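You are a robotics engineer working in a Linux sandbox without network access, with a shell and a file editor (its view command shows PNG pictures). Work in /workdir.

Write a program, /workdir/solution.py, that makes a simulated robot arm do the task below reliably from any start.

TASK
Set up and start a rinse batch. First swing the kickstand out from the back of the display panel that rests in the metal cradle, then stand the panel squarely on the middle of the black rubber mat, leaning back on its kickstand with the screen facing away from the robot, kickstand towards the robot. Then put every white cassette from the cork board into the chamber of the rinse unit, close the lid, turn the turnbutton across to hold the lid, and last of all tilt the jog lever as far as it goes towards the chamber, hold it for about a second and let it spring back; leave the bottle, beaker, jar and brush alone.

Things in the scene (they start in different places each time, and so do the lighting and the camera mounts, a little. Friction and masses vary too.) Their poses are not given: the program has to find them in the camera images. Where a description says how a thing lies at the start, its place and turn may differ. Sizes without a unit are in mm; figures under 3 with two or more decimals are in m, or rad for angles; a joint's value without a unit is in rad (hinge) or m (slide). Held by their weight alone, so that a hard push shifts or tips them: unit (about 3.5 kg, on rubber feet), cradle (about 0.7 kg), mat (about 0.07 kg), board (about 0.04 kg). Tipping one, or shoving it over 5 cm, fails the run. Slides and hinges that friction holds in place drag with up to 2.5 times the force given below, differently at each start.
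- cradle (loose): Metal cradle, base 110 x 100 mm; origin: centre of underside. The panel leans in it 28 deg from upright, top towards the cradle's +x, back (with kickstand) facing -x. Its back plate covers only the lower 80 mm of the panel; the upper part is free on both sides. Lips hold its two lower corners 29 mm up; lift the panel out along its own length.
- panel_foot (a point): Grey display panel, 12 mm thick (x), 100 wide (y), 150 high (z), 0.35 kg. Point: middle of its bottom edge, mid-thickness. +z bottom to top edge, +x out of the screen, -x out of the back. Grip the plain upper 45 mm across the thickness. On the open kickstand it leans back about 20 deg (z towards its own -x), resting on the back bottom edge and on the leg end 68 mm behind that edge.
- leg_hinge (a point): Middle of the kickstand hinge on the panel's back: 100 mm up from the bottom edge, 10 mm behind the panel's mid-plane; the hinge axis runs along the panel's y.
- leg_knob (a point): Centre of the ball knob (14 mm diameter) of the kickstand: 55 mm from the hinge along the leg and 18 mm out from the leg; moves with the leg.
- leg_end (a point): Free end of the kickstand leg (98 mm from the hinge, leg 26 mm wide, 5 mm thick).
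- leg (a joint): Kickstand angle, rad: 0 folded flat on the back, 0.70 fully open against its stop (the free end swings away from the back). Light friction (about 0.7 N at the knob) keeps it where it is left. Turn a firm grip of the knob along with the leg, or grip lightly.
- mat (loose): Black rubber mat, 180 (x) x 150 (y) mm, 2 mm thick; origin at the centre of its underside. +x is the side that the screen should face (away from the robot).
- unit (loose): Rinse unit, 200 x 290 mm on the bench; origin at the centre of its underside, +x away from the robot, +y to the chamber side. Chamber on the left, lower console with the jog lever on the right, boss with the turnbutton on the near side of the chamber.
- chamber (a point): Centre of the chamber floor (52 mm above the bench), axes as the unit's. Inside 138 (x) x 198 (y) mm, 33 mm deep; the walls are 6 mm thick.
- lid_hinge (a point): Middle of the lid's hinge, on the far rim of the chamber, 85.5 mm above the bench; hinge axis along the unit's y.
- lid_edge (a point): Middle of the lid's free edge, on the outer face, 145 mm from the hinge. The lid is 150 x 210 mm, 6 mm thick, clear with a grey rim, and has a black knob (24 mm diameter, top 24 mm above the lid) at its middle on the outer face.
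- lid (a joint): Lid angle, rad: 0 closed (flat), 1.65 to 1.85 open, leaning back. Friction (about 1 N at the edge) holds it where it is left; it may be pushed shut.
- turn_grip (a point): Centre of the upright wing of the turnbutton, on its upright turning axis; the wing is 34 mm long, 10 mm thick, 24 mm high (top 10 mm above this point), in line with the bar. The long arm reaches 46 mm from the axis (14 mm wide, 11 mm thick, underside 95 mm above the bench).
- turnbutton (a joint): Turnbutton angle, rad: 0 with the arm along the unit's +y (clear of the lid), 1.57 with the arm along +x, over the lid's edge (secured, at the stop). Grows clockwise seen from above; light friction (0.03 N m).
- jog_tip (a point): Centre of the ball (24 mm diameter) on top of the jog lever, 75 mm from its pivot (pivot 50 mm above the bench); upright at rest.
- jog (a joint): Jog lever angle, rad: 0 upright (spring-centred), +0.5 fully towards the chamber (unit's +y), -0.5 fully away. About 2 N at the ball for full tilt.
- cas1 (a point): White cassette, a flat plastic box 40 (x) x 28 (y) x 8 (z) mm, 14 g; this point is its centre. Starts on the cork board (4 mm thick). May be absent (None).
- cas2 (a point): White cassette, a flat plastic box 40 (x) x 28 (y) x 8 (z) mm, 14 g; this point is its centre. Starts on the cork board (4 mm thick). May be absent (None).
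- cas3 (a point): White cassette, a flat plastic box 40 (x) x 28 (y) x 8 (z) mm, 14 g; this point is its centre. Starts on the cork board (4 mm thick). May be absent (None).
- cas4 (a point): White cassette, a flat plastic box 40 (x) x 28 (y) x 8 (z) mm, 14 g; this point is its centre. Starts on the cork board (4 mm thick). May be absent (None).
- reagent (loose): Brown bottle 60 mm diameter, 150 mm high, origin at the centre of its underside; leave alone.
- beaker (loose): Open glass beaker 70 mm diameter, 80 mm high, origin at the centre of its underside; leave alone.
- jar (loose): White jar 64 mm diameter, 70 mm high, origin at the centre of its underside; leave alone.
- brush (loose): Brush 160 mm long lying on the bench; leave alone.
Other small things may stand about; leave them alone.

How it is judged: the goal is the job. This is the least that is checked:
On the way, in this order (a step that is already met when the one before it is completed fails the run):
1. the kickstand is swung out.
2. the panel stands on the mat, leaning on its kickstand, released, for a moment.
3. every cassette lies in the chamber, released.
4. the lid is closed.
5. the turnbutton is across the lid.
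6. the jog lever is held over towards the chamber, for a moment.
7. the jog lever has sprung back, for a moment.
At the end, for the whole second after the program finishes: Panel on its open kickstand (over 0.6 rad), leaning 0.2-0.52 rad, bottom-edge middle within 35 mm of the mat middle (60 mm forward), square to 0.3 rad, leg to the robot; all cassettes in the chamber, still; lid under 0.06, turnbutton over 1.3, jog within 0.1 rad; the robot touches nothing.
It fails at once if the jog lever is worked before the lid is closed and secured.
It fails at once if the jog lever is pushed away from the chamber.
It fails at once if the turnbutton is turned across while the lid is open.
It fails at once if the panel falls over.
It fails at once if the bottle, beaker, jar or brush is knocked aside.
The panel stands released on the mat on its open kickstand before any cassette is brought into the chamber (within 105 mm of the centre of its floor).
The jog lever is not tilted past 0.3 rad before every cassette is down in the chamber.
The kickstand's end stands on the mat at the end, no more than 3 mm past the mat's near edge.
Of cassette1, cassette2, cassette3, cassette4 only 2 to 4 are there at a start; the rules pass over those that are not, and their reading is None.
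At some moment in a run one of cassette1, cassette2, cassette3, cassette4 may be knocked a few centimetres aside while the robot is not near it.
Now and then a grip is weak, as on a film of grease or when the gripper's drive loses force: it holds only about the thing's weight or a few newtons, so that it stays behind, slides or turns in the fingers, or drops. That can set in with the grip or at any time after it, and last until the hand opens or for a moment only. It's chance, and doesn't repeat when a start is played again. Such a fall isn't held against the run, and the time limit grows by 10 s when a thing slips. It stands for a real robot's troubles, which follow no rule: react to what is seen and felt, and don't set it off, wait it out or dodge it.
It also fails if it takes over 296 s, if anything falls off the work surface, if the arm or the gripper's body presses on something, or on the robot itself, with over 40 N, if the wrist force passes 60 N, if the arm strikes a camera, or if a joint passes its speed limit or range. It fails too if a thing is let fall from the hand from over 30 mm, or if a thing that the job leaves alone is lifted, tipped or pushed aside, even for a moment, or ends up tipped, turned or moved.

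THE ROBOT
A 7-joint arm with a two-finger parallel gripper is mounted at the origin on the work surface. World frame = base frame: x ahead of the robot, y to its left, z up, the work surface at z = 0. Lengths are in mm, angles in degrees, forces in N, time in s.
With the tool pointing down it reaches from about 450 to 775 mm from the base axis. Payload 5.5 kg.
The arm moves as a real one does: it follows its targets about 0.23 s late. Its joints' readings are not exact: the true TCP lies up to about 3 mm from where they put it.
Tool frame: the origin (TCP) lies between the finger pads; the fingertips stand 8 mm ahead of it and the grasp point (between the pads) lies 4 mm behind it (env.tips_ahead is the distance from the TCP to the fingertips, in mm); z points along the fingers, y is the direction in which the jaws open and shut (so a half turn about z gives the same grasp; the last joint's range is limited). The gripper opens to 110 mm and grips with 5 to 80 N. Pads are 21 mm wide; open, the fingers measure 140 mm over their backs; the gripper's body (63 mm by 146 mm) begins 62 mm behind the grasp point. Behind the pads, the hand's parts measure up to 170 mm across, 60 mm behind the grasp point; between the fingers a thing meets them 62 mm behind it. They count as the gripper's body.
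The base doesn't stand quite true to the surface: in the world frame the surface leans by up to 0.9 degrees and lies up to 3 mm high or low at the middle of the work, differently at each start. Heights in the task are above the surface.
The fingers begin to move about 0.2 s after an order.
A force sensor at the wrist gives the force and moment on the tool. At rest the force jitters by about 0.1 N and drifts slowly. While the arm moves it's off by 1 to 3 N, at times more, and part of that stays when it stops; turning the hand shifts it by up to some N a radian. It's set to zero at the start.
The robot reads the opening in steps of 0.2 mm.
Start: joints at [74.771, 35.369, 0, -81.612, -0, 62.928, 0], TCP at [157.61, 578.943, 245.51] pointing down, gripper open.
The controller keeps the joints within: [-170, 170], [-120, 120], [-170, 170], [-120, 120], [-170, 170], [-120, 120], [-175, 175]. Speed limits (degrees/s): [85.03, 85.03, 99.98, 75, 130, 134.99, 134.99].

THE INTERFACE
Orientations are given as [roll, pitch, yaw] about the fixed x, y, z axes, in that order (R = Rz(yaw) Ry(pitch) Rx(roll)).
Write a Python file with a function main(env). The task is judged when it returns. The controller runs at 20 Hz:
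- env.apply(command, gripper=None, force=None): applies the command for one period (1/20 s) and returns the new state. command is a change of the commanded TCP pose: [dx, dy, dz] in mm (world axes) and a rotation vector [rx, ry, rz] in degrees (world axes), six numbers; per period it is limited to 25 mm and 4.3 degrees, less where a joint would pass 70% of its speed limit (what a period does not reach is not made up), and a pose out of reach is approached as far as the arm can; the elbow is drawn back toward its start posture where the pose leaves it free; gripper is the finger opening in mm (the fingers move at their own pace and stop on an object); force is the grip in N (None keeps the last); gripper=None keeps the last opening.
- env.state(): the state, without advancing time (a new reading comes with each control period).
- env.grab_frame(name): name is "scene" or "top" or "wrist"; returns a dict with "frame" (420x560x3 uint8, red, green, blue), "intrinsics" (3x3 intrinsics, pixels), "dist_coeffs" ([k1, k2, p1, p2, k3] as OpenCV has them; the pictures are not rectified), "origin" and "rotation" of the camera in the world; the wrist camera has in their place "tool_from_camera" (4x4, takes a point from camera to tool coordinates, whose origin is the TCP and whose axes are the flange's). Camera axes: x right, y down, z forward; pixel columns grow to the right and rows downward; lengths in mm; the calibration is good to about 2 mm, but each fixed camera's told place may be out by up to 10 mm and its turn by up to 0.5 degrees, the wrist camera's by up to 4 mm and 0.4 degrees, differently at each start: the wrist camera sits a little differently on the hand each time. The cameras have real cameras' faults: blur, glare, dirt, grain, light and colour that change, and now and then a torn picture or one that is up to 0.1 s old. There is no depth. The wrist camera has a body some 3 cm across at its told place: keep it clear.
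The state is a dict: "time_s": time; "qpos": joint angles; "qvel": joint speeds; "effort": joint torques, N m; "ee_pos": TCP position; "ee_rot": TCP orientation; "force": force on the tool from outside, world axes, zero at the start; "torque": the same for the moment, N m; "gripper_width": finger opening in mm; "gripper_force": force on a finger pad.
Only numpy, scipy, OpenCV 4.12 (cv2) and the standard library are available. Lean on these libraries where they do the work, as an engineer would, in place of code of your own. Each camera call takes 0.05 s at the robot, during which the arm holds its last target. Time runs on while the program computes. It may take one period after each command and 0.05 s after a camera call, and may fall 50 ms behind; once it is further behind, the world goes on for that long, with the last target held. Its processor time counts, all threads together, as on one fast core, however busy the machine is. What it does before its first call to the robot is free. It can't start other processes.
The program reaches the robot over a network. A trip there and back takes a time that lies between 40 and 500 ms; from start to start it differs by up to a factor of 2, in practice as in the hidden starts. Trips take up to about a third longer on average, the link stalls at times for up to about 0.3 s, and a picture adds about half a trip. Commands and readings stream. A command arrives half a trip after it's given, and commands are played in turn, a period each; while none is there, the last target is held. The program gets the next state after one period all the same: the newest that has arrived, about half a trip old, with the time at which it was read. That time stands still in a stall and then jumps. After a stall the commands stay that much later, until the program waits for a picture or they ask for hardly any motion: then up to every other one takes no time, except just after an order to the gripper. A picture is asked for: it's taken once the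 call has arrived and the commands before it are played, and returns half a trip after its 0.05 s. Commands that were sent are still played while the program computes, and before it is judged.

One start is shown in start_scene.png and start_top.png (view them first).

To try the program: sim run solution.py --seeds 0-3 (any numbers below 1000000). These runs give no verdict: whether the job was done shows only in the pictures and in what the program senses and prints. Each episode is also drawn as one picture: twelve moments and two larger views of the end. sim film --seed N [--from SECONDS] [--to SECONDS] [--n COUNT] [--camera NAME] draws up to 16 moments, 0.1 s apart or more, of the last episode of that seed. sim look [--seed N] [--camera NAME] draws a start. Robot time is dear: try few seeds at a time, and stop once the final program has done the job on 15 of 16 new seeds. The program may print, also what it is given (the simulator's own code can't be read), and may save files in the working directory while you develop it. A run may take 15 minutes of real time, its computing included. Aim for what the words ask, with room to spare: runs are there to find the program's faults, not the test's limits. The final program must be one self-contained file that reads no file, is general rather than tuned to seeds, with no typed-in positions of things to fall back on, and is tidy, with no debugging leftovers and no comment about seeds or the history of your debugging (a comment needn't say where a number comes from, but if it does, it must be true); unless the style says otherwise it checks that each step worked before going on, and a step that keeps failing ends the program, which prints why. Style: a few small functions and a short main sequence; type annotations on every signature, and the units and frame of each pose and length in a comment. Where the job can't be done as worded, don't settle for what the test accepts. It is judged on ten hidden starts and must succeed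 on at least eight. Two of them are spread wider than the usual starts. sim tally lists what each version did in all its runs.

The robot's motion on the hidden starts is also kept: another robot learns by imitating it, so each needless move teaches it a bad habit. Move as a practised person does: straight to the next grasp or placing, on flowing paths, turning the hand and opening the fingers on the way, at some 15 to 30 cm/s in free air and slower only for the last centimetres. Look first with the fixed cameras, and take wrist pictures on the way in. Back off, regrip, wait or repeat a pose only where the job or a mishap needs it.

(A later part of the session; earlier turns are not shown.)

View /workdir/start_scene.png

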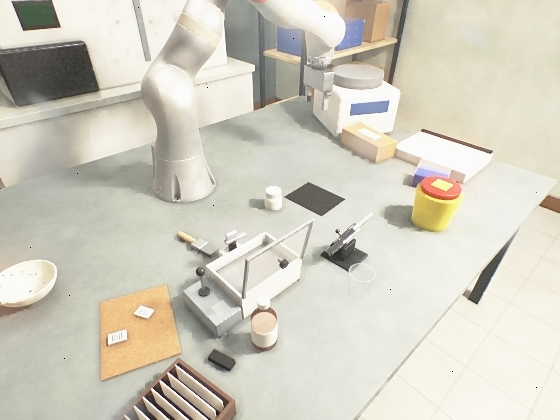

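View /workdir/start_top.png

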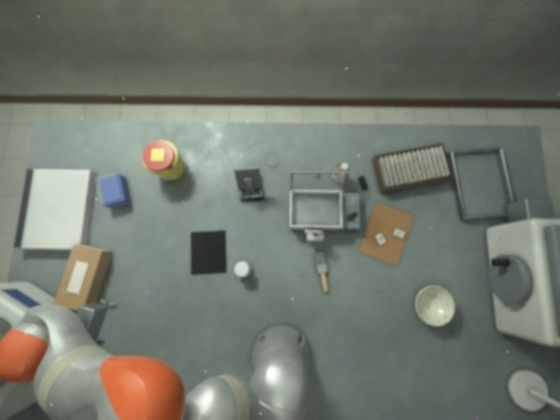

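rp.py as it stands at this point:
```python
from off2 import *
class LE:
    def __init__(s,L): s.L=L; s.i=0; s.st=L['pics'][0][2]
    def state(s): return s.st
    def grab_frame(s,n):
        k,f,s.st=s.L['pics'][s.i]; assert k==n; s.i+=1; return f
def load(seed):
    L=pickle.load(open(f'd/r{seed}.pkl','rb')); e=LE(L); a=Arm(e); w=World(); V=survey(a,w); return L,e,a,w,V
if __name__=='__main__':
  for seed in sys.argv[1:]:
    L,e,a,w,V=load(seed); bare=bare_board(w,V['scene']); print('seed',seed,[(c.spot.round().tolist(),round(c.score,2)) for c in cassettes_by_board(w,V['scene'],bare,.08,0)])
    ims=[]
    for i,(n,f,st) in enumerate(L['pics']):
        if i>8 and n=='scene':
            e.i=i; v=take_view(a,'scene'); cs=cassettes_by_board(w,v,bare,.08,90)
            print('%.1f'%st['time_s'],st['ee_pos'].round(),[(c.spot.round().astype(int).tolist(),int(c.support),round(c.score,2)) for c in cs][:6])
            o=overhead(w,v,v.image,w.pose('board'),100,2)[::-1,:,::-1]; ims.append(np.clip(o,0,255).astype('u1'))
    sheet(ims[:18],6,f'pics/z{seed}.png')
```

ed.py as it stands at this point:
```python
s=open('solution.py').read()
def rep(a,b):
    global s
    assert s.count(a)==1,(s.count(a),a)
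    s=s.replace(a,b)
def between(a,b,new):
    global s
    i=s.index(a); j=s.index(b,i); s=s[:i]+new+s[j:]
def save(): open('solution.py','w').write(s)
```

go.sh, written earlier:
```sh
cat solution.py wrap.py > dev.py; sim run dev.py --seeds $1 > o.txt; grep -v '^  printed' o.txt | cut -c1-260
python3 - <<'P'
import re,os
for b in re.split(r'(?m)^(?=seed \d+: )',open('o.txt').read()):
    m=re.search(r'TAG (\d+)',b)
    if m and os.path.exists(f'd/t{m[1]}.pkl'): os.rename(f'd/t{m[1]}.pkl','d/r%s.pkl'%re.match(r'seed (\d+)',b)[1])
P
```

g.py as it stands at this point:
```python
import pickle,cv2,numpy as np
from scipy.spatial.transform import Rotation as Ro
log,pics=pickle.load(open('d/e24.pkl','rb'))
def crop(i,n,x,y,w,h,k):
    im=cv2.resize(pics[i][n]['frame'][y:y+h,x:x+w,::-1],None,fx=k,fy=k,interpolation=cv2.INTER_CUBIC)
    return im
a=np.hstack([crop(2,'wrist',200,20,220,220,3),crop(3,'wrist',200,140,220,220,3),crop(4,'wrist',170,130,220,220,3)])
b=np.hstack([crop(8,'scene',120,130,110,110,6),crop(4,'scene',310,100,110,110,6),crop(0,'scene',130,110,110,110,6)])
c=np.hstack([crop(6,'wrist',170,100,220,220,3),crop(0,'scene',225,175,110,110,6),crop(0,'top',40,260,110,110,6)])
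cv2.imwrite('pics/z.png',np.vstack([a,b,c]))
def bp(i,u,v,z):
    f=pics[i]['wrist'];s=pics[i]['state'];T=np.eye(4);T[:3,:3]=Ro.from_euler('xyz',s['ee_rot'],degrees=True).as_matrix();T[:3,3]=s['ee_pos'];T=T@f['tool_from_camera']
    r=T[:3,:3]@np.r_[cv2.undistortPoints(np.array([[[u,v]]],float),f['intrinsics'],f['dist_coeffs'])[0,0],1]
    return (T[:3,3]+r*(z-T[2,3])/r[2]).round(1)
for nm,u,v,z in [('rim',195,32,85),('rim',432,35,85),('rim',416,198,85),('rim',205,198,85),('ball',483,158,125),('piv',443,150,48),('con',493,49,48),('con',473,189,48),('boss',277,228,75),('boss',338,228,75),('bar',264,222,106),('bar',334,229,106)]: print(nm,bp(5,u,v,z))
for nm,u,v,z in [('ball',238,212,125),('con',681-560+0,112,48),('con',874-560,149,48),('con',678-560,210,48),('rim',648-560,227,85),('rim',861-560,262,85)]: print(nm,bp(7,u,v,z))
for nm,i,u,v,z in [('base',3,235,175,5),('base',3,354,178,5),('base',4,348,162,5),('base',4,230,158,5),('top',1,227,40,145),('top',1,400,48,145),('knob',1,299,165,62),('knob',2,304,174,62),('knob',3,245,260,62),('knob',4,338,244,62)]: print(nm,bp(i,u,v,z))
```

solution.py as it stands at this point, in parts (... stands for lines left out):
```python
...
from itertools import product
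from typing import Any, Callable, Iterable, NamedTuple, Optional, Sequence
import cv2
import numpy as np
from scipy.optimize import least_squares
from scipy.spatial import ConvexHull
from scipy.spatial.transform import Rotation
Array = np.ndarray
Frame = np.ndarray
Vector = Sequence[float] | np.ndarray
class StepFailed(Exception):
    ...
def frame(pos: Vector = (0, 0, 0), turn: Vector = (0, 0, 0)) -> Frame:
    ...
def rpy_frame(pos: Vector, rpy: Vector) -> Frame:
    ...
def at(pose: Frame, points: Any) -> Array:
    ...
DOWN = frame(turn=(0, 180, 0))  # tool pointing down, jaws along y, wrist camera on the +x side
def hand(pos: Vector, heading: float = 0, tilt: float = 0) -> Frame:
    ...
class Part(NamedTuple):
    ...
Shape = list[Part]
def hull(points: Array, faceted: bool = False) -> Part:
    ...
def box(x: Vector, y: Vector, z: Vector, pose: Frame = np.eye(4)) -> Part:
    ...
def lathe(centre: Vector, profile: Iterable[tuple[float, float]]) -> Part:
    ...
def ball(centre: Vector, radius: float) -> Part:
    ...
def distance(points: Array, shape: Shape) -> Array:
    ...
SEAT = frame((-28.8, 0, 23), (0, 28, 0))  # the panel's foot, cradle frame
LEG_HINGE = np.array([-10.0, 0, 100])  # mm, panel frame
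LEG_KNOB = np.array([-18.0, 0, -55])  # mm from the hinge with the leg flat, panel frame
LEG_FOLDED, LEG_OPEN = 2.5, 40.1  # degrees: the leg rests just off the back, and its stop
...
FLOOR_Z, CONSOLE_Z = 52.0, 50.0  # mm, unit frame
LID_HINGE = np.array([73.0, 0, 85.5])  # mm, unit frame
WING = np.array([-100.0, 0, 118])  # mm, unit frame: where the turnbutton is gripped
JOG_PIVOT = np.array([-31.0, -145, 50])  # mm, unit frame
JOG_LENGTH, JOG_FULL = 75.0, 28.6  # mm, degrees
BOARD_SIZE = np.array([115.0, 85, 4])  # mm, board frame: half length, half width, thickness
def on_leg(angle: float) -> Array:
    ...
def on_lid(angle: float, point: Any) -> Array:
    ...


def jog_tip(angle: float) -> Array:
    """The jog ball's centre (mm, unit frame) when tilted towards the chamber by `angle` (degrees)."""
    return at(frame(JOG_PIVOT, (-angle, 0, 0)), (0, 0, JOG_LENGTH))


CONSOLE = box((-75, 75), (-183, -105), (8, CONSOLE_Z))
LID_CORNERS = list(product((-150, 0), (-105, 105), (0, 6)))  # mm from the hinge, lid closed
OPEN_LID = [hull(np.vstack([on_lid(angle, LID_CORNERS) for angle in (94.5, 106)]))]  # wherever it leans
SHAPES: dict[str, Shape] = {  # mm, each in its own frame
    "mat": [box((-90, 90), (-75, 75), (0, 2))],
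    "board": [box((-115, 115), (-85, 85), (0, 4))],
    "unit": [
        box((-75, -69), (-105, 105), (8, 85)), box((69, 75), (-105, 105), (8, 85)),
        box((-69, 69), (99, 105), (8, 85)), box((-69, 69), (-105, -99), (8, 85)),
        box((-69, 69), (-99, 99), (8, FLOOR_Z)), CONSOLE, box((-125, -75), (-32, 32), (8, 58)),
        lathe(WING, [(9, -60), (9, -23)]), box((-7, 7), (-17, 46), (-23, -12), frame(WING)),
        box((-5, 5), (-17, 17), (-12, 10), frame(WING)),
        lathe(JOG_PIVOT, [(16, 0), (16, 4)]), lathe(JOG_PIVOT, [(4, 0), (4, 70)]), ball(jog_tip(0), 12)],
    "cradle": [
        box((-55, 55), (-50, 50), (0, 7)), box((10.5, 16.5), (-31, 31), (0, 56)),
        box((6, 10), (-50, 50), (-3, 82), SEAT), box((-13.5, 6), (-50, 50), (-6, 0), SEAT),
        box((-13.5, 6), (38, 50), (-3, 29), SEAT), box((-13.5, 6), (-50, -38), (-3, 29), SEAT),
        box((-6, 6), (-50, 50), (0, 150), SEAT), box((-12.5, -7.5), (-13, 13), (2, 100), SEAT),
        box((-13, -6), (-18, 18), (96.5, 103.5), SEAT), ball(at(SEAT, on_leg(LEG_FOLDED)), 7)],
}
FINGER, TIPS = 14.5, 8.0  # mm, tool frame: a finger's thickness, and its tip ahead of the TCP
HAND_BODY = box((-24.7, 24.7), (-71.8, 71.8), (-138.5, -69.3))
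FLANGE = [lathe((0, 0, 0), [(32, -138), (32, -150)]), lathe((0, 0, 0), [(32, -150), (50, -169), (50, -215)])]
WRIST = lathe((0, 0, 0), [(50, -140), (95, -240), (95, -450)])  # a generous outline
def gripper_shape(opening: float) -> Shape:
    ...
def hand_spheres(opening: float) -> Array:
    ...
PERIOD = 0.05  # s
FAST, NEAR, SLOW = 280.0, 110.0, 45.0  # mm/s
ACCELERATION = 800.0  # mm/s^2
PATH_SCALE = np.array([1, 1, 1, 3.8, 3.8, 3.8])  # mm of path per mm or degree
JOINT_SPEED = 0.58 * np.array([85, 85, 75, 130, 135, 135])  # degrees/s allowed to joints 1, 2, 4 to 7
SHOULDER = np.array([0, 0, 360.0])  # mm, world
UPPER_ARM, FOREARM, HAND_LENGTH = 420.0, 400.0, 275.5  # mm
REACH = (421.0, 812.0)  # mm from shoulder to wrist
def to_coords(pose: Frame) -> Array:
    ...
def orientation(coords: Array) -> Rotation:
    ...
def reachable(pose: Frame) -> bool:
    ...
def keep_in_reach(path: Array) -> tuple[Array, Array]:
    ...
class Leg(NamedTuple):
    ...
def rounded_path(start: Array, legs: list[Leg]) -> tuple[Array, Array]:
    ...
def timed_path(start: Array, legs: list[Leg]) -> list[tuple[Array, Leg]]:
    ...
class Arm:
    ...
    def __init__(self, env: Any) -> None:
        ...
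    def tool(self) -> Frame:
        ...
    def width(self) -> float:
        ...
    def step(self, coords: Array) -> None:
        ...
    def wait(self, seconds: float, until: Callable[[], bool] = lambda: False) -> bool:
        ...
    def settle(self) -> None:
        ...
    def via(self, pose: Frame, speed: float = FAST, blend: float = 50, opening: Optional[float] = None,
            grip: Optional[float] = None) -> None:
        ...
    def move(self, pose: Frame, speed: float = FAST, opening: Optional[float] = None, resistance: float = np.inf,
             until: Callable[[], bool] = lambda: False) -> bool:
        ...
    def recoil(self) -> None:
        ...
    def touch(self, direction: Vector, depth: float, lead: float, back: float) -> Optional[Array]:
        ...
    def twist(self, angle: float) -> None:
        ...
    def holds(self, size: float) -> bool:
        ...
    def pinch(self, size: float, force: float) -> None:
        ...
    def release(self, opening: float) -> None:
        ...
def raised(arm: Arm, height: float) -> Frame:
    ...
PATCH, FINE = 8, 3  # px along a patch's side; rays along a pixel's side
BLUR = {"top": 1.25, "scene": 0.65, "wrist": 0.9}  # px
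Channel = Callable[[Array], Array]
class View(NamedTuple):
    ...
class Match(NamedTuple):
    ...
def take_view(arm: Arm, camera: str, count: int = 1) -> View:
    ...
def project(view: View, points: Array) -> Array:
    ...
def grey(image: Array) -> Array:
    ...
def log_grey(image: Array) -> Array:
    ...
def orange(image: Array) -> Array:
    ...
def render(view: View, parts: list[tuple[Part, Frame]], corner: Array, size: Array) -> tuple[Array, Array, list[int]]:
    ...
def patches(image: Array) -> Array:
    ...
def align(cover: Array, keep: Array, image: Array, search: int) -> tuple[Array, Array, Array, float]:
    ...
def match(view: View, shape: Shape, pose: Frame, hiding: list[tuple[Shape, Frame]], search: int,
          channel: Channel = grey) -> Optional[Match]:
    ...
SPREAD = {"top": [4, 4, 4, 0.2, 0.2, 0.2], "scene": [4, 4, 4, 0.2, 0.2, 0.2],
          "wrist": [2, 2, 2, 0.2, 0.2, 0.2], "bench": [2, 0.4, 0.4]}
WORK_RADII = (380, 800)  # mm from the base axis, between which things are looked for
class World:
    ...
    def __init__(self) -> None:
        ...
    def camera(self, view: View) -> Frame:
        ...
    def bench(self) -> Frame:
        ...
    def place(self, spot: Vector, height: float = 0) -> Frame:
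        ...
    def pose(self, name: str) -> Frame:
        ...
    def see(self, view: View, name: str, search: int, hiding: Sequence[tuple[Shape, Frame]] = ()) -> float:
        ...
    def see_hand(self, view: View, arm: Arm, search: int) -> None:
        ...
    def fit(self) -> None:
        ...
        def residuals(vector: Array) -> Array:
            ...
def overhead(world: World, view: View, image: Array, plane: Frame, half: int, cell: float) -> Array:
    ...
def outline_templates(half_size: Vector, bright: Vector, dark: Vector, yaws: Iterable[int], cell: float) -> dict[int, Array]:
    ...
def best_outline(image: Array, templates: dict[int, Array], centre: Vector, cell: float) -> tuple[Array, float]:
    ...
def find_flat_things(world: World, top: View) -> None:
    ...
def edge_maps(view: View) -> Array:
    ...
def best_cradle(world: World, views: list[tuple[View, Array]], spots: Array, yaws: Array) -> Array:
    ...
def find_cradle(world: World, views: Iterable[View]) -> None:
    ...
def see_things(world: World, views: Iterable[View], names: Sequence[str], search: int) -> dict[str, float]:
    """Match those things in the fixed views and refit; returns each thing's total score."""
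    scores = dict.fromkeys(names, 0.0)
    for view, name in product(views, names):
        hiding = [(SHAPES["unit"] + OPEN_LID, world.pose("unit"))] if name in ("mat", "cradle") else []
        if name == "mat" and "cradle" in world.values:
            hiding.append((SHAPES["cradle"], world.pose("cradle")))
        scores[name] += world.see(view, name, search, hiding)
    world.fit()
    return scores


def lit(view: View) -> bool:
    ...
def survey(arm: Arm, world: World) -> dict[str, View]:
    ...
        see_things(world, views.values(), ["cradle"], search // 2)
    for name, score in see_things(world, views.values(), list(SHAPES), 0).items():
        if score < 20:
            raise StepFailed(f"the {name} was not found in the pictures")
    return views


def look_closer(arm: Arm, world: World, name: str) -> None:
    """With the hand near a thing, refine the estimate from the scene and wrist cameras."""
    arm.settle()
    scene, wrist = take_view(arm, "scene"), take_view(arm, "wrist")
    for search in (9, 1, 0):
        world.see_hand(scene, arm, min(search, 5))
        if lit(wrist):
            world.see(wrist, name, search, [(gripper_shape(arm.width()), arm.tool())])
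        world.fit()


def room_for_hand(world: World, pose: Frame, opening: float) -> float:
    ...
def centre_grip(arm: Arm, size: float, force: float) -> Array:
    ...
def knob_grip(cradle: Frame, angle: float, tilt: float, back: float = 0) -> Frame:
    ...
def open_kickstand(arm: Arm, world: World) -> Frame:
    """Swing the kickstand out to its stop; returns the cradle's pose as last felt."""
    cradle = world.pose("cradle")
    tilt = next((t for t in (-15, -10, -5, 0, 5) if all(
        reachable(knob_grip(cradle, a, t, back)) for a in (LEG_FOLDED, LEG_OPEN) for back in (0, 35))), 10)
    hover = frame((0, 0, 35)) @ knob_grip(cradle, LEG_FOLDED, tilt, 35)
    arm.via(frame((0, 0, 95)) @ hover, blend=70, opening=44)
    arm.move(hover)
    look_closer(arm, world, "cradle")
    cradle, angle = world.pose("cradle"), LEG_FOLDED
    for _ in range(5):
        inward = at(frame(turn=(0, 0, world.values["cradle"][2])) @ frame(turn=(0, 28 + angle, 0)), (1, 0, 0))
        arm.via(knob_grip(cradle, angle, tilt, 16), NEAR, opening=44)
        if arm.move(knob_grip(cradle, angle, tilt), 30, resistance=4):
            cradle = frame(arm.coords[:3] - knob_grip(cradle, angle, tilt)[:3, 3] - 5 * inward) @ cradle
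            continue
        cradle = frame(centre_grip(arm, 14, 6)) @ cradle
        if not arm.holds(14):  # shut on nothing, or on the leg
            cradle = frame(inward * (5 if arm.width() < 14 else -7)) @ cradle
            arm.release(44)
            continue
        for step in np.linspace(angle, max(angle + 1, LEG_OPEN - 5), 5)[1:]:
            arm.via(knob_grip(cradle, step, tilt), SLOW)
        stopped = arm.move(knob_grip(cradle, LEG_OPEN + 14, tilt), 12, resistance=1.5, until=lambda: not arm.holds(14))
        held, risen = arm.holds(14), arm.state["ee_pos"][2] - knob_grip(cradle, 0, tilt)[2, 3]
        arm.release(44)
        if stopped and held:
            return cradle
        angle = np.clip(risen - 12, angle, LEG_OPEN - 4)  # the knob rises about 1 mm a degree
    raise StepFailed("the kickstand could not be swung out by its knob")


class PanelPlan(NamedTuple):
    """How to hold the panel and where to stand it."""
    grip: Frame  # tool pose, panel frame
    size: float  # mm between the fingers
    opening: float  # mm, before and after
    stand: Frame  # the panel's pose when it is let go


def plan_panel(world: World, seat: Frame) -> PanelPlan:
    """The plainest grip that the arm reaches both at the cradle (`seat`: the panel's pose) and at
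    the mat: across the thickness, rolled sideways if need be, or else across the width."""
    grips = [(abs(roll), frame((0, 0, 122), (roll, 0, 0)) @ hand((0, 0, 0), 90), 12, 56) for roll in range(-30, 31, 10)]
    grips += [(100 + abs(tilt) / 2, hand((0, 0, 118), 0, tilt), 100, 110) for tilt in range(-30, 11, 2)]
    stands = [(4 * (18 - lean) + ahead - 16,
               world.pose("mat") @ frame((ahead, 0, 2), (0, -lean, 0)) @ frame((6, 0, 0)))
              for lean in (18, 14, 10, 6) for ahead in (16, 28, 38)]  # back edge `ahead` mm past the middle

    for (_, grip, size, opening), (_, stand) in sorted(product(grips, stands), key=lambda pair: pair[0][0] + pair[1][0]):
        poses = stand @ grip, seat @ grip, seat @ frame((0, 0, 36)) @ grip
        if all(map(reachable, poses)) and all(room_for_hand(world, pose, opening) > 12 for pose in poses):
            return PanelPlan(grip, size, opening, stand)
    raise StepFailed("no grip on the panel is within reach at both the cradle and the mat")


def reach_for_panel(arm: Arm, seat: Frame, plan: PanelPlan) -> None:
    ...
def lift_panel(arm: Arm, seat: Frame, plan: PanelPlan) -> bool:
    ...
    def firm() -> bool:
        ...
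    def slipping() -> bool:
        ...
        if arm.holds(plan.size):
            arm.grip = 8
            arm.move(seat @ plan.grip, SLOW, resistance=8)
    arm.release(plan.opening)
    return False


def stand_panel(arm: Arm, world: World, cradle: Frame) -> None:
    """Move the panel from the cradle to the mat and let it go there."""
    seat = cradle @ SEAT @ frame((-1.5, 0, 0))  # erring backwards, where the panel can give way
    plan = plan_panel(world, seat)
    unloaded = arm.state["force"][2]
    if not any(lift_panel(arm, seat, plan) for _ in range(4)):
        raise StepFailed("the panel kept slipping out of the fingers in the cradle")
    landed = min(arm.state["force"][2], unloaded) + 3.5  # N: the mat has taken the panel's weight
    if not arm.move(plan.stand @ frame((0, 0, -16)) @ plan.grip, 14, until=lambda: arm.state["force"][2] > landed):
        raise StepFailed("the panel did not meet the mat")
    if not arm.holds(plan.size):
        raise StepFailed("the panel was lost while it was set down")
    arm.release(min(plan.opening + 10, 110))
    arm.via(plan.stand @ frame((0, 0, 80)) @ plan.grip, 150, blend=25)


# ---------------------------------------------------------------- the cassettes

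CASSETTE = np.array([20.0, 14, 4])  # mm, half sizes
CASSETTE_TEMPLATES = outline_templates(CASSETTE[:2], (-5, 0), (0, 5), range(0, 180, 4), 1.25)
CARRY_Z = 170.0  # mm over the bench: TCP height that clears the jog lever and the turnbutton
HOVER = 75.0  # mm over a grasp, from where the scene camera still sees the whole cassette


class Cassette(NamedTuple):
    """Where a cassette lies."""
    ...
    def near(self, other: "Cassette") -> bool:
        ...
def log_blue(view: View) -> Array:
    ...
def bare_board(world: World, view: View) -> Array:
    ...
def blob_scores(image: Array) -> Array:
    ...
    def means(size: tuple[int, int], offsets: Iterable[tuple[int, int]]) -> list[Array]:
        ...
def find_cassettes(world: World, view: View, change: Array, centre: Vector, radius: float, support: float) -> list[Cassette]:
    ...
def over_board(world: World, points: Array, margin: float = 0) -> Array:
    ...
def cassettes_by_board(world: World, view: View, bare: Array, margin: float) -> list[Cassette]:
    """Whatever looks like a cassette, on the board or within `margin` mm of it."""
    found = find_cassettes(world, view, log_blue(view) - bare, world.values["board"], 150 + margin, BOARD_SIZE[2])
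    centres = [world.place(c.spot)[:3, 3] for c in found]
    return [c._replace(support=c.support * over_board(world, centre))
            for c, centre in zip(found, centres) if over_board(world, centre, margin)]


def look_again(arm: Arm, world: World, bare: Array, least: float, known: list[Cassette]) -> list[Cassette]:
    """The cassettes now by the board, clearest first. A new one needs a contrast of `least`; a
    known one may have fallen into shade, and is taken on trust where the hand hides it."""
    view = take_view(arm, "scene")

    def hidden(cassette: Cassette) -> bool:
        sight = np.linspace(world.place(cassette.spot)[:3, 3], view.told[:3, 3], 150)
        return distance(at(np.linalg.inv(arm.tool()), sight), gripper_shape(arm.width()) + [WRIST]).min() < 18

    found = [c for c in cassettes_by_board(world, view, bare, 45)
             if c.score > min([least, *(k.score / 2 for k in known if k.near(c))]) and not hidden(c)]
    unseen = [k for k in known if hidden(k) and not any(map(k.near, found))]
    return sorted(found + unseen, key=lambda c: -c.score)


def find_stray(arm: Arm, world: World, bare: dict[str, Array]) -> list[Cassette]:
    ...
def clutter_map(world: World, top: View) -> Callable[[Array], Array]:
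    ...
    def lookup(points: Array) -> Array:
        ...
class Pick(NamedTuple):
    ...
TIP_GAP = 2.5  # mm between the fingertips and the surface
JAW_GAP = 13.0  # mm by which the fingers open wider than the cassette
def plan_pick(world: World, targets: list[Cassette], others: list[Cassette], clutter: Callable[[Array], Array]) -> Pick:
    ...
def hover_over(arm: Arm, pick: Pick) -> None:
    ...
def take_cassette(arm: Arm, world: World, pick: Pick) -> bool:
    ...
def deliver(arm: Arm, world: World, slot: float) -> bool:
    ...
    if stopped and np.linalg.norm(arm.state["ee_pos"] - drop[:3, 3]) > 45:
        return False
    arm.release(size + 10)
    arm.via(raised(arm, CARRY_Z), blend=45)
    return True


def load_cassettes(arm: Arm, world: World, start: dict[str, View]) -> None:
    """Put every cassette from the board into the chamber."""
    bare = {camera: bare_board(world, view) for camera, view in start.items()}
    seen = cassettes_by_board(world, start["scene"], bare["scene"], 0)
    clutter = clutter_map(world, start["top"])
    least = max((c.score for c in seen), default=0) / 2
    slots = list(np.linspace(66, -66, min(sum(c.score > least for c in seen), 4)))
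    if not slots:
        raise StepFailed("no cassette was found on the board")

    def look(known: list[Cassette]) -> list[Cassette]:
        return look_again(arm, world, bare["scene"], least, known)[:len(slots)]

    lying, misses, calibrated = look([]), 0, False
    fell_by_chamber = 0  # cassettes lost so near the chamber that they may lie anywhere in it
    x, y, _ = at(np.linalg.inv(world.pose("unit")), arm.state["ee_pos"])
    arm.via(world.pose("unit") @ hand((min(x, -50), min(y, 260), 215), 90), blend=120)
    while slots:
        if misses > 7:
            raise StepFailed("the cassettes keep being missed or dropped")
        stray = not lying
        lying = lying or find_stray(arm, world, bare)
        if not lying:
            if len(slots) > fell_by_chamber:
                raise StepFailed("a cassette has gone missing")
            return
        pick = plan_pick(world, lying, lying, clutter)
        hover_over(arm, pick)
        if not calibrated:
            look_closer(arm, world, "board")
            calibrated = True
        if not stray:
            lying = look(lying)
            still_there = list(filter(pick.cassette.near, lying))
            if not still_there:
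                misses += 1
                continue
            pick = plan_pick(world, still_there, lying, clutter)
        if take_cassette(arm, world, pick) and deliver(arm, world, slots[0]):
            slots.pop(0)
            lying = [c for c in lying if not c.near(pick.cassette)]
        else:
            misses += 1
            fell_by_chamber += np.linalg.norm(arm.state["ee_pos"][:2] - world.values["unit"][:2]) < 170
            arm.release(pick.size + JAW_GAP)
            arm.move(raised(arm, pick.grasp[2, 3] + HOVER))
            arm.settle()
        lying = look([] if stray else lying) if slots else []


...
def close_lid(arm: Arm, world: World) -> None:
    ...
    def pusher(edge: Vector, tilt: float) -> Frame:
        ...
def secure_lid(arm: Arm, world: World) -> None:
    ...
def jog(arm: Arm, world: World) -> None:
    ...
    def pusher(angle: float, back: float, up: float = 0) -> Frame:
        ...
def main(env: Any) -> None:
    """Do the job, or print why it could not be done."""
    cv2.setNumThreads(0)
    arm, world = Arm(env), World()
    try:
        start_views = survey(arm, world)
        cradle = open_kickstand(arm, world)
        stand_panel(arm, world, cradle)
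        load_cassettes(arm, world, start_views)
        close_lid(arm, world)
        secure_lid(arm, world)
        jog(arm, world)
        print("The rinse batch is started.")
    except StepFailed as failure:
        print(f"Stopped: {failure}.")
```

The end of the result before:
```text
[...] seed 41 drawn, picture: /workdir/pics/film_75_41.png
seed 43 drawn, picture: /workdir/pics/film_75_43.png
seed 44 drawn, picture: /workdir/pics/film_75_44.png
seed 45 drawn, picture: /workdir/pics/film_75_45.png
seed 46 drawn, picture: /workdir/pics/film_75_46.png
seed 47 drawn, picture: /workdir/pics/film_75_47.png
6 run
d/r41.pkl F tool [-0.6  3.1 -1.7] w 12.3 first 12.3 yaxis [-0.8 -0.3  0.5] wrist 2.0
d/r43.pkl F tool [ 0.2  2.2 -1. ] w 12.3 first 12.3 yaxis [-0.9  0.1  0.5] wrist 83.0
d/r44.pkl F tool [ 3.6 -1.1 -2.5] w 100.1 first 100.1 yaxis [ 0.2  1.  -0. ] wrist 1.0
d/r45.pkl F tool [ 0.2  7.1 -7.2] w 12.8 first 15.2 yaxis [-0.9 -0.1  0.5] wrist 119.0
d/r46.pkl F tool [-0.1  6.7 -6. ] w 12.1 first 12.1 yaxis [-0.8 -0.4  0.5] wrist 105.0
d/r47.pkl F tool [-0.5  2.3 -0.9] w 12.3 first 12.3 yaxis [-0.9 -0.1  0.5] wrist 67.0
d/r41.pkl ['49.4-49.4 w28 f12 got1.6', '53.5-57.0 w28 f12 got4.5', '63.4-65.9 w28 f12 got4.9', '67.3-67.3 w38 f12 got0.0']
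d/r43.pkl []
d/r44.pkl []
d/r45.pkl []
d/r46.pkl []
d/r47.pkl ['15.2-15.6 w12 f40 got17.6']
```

```bash
cd /workdir && cat > ends.py <<'E'
import cv2,sys,glob,os,pickle,numpy as np
ims=[]
for s in sys.argv[1:]:
    f=max(glob.glob(f'pics/film_*_{s}.png'),key=os.path.getmtime); im=cv2.imread(f)
    top=cv2.resize(im[800:1010,720:1020],None,fx=1.5,fy=1.5,interpolation=cv2.INTER_CUBIC)
    sc=cv2.resize(im[490:640,980:1150],(357,315),interpolation=cv2.INTER_CUBIC)
    o=np.hstack([top,sc]); cv2.putText(o,s,(5,25),0,.9,(0,255,255),2); ims.append(o)
ims+=[ims[0]*0]*(len(ims)%2)
cv2.imwrite('pics/z.png',np.vstack([np.hstack(ims[i:i+2]) for i in range(0,len(ims),2)]))
E
python3 ends.py 41 43 44 45 46 47 40 42
```

View /workdir/pics/z.png

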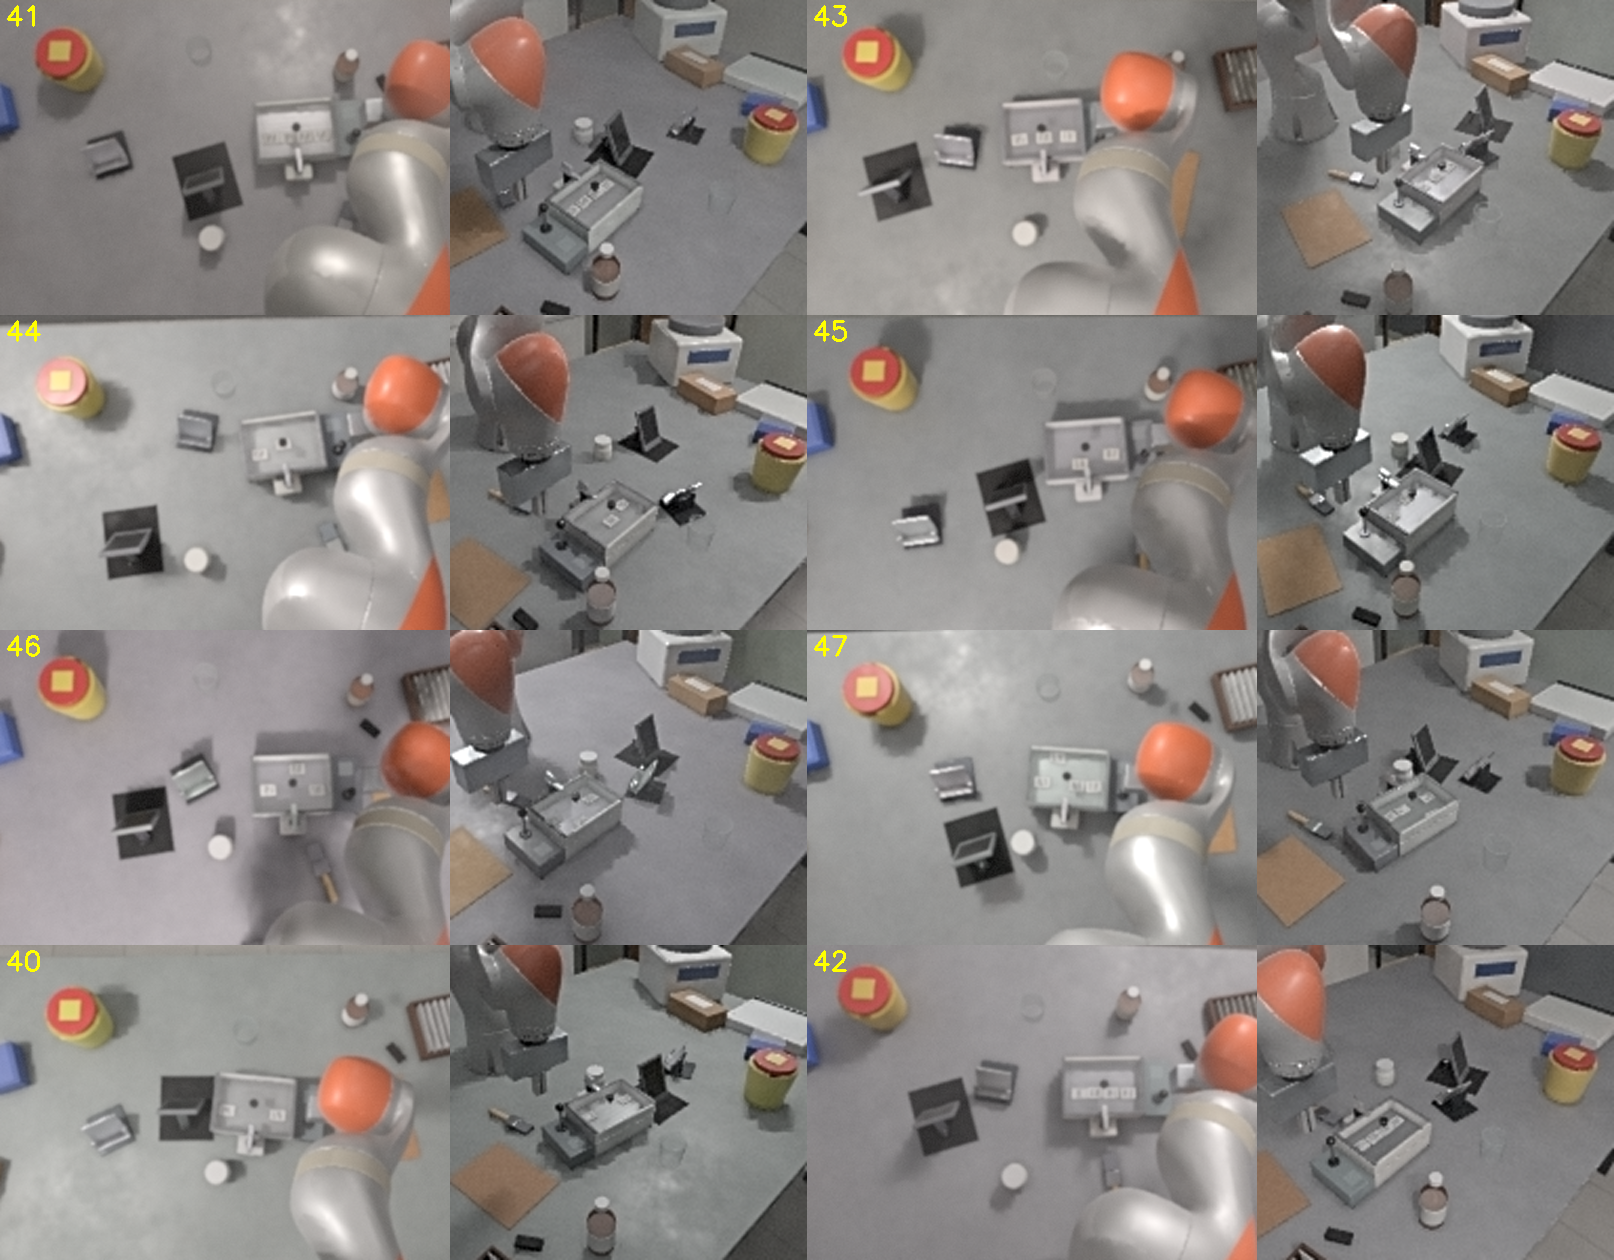

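```bash
cd /workdir && cat > pv.py <<'E'
from rp import *
import glob
PANEL=[box((-6,6),(-50,50),(0,150))]
ims=[]
for p in sorted(glob.glob('d/r*.pkl')):
    seed=p[3:-4]
    try: L,e,a,w,V=load(seed)
    except AssertionError: continue
    idx=[i for i,(n,f,st) in enumerate(L['pics']) if n=='scene' and st['ee_pos'][1]<-150]
    if not idx: continue
    e.i=idx[0]; v=take_view(a,'scene'); pl=plan_panel(w,w.pose('cradle')@SEAT)
    out=[]
    for view in (v,V['scene']):
        m=match(view,PANEL,w.camera(view)@pl.stand,[],3,grey); out.append(round(m.score))
    edge=pl.stand@frame((-6,0,0)); lean=np.degrees(np.arcsin(-(np.linalg.inv(w.pose('mat'))@edge)[0,2])); T=edge@frame(turn=(0,lean-20,0))@frame((6,0,0))
    for view in (v,V['scene']):
        m=match(view,PANEL,w.camera(view)@T,[],2,grey); out.append(round(m.score))
    print(seed,round(lean),out); ims.append(overlay(w,v,[(PANEL,T)],220,20))
sheet(ims,7)
E
OMP_NUM_THREADS=1 python3 pv.py
```

View /workdir/pics/z.png

```text
1 18 [23, 3, 20, 3]
10 14 [22, 6, 33, 6]
12 6 [12, 2, 23, 3]
13 18 [22, 3, 20, 2]
18 18 [21, 3, 23, 3]
2 18 [23, 4, 24, 2]
22 18 [26, 2, 28, 2]
24 18 [21, 5, 23, 5]
27 18 [19, 1, 19, 1]
28 18 [24, 7, 23, 3]
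3 18 [24, 2, 21, 2]
40 18 [21, 4, 23, 5]
41 18 [24, 2, 24, 2]
42 18 [21, 3, 21, 3]
43 18 [23, 5, 20, 4]
44 14 [20, 1, 23, 1]
45 18 [15, 4, 16, 3]
46 18 [26, 3, 24, 3]
47 6 [8, 1, 17, 1]
5 18 [26, 3, 25, 2]
6 18 [20, 4, 19, 4]
7 18 [27, 1, 27, 1]
```

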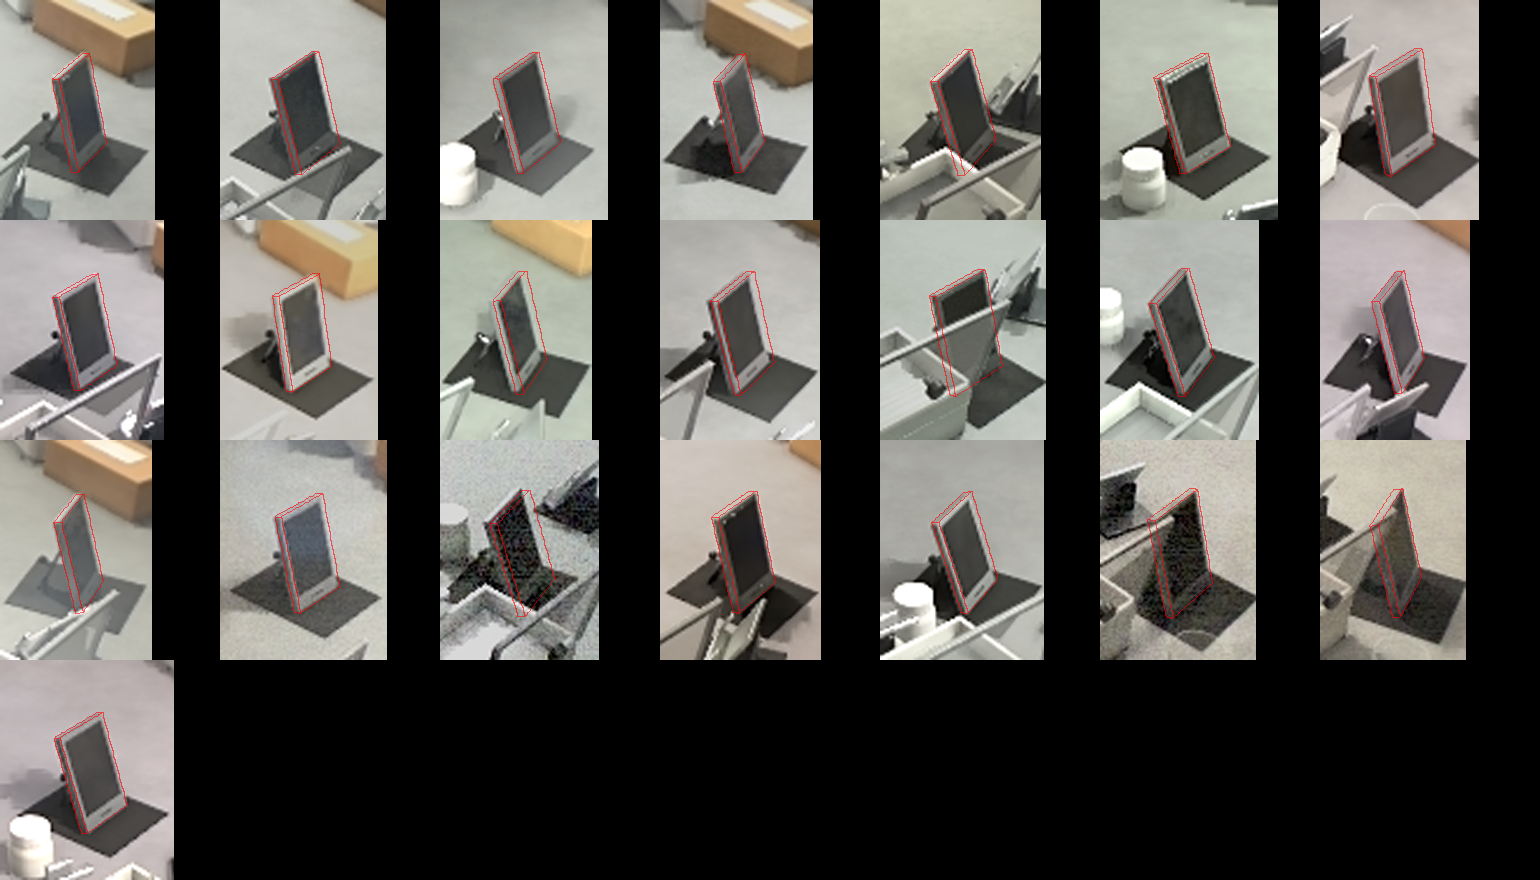

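```bash
cd /workdir && cat > e5.py <<'E'
from ed import *
rep('''def look_closer(arm: Arm, world: World, name: str) -> None:
    """With the hand near a thing, refine the estimate from the scene and wrist cameras."""''','''def look_closer(arm: Arm, world: World, name: str) -> View:
    """With the hand near a thing, refine the estimate from the scene and wrist cameras. Returns
    the scene camera's view."""''')
rep('''        world.fit()


def room_for_hand''','''        world.fit()
    return scene


def room_for_hand''')
rep('''    stand: Frame  # the panel's pose when it is let go
''','''    stand: Frame  # the panel's pose when it is let go
    rest: Frame  # its pose once it leans on the kickstand
''')
between('    stands = [(4 *','    raise StepFailed("no grip','''    stands = [(4 * (18 - lean) + ahead - 16, ahead, lean) for lean in (18, 14, 10, 6) for ahead in (16, 28, 38)]

    def on_mat(ahead: float, lean: float) -> Frame:
        """The panel's pose with its back edge `ahead` mm past the mat's middle, at `lean` degrees."""
        return world.pose("mat") @ frame((ahead, 0, 2), (0, -lean, 0)) @ frame((6, 0, 0))

    by_cost = sorted(product(grips, stands), key=lambda pair: pair[0][0] + pair[1][0])
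    for (_, grip, size, opening), (_, ahead, lean) in by_cost:
        poses = on_mat(ahead, lean) @ grip, seat @ grip, seat @ frame((0, 0, 36)) @ grip
        if all(map(reachable, poses)) and all(room_for_hand(world, pose, opening) > 12 for pose in poses):
            return PanelPlan(grip, size, opening, on_mat(ahead, lean), on_mat(ahead, 20))
''')
rep('''def stand_panel(arm: Arm, world: World, cradle: Frame) -> None:
    """Move the panel from the cradle to the mat and let it go there."""''','''def stand_panel(arm: Arm, world: World, cradle: Frame) -> Frame:
    """Move the panel from the cradle to the mat and let it go; returns the pose it should rest in."""''')
rep('''@ plan.grip, 150, blend=25)
''','''@ plan.grip, 150, blend=25)
    return plan.rest


def check_panel(arm: Arm, world: World, panel: Frame, scene: View, start: dict[str, View]) -> None:
    """With the hand away, make sure that a fixed camera shows the panel at that pose."""
    def shows(view: View) -> bool:
        before, now = (match(v, [PANEL], world.camera(v) @ panel, [], 4) for v in (start[view.camera], view))
        return bool(now) and now.score > 1.3 * before.score + 2

    if not (shows(scene) or shows(take_view(arm, "top", 3))):
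        raise StepFailed("the panel is not standing on the mat")
''')
rep('''CONSOLE = box((-75, 75), (-183, -105), (8, CONSOLE_Z))
''','''PANEL = box((-6, 6), (-50, 50), (0, 150))  # mm, panel frame
''')
rep('''(8, FLOOR_Z)), CONSOLE, box((-125, -75), (-32, 32), (8, 58)),
''','''(8, FLOOR_Z)), box((-75, 75), (-183, -105), (8, CONSOLE_Z)),
        box((-125, -75), (-32, 32), (8, 58)),
''')
rep('box((-6, 6), (-50, 50), (0, 150), SEAT)','hull(at(SEAT, PANEL.points), faceted=True)')
rep('''def look_again(arm: Arm, world: World, bare: Array, least: float, known: list[Cassette]) -> list[Cassette]:''','''def look_again(arm: Arm, world: World, view: View, bare: Array, least: float, known: list[Cassette]) -> list[Cassette]:''')
rep('''hides it."""
    view = take_view(arm, "scene")

''','''hides it."""
''')
rep('''start: dict[str, View]) -> None:
    """Put every cassette from the board into the chamber."""''','''start: dict[str, View], panel: Frame) -> None:
    """Put every cassette from the board into the chamber. The first look from over the board also
    shows whether the panel has stayed at the pose `panel`."""''')
rep('''    def look(known: list[Cassette]) -> list[Cassette]:
        return look_again(arm, world, bare["scene"], least, known)[:len(slots)]

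    lying, misses, calibrated = look([]), 0, False
''','''    def look(known: list[Cassette], view: Optional[View] = None) -> list[Cassette]:
        return look_again(arm, world, view or take_view(arm, "scene"), bare["scene"], least, known)[:len(slots)]

    lying, misses, first = look([]), 0, True
''')
rep('''        if not calibrated:
            look_closer(arm, world, "board")
            calibrated = True
        if not stray:
            lying = look(lying)
''','''        view = look_closer(arm, world, "board") if first else None
        if first:
            check_panel(arm, world, panel, view, start)
            first = False
        if not stray:
            lying = look(lying, view)
''')
rep('''        stand_panel(arm, world, cradle)
        load_cassettes(arm, world, start_views)''','''        panel = stand_panel(arm, world, cradle)
        load_cassettes(arm, world, start_views, panel)''')
save()
E
python3 e5.py
cat > inj.py <<'E'

_inj=dict(knob=1,wing=1,n=0,until=None)
_ap=_Env.apply
def _apply(s,c,g=None,f=None):
    u=_inj['until']
    if u and g==0 and s.t>u[0]: g=u[1]
    elif u and g>0 and s.t>u[0]: _inj['until']=None
    return _ap(s,c,g,f)
_Env.apply=_apply
_cg=centre_grip
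def centre_grip(a,size,f):
    r=_cg(a,size,f)
    if size==14 and _inj['knob']: _inj['knob']=0; _inj['until']=(_E.t+.35,34); print('inject knob')
    return r
_tw=Arm.twist
def _twist(s,a):
    if _inj['wing']: _inj['wing']=0; _inj['until']=(_E.t+.5,42); print('inject wing')
    _tw(s,a)
Arm.twist=_twist
_dl=deliver
def deliver(arm,world,slot):
    _inj['n']+=1
    if _inj['n'] not in (1,2): return _dl(arm,world,slot)
    u=world.pose('unit'); p=u@hand((45,-150,CONSOLE_Z+14),60) if _inj['n']==1 else u@hand((-170,-150,14),40)
    if _inj['n']==2:
        p=world.pose('board')@hand((0,0,14),0); b=p[:3,3].copy(); p=hand(b+(0,-175,0),40)
    arm.via(raised(arm,CARRY_Z)); arm.via(frame((0,0,CARRY_Z-p[2,3]))@p); arm.via(frame((0,0,15))@p); arm.move(p,40); arm.settle(); arm.release(41); arm.move(raised(arm,CARRY_Z)); arm.settle(); print('inject stray'); return False
E
sed 's/cat solution.py wrap.py/cat solution.py wrap.py inj.py/' go.sh > goi.sh; bash goi.sh 45
```

```text
seed 45: ran (55.45 s, 2.15 s of it while the program computed)
  peaks (forces smoothed over 0.04 s; joint_speed as a share of its limit): {'wrist_N': 19.55, 'joint_speed': 0.58}
    survey 0.0-0.0 {'bench': [0.5, -0.2, 0.2], 'mat': [479.9, 174.3, 16.5], 'unit': [596.7, -25.7, 3.8], 'cradle': [396.7, 408.9, 8.4]}
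    look_closer 3.9-4.5 {'bench': [1.0, 0.1, -0.7], 'mat': [483.2, 173.7, 16.3], 'unit': [600.9, -25.9, 3.7], 'cradle': [401.3, 408.2, 7.4]}
    centre_grip 6.2-7.0 (array([0., 0., 0.]), 13.216000000000001)
    inject knob
    centre_grip 8.6-9.4 (array([0., 0., 0.]), 25.984)
    centre_grip 10.7-11.6 (array([0., 0., 0.]), 25.759999999999998)
    centre_grip 12.9-13.9 (array([0., 0., 0.]), 12.992)
    open_kickstand 0.0-15.6 
    plan_panel 15.6-15.6 (12, array([414.8, 409.9, 139.1,  -3.5,  27. ,  97.4]), array([474.3, 171.2, 122.2,   4.1, -14.2, 106.3]))
    centre_grip 18.7-19.8 (array([0., 0., 0.]), 12.544)
    lift_panel 15.6-23.4 True
    stand_panel 15.6-25.4 
    look_closer 29.7-30.2 {'bench': [1.9, 0.0, -0.8], 'mat': [482.8, 172.8, 16.2], 'unit': [600.5, -27.5, 3.5], 'cradle': [401.4, 408.1, 7.4]}
      touch 31.9-34.4 4.8
    take_cassette 30.2-35.0 (True, array([ 498.7, -299.2,  164. ]), 0.7, np.float64(28.0), 27.8, np.float64(0.2))
    inject stray
    take_cassette 42.9-44.8 (True, array([ 481.9, -358.4,  172. ]), 0.56, np.float64(28.0), 27.8, np.float64(0.0))
    inject stray
    find_stray 49.7-53.4 [Cassette(spot=array([ 623.9, -236.8,   60. ]), support=0, score=0.24723690748214722)]
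    Stopped: there is no room for the fingers beside the remaining cassette.
    TAG 357955 wrist 119.0
    peaks {'open_kickstand': 5, 'lift_panel': 5, 'stand_panel': 16} cas [22, 11]
seed 45 drawn, picture: /workdir/pics/film_76_45.png
1 run
```

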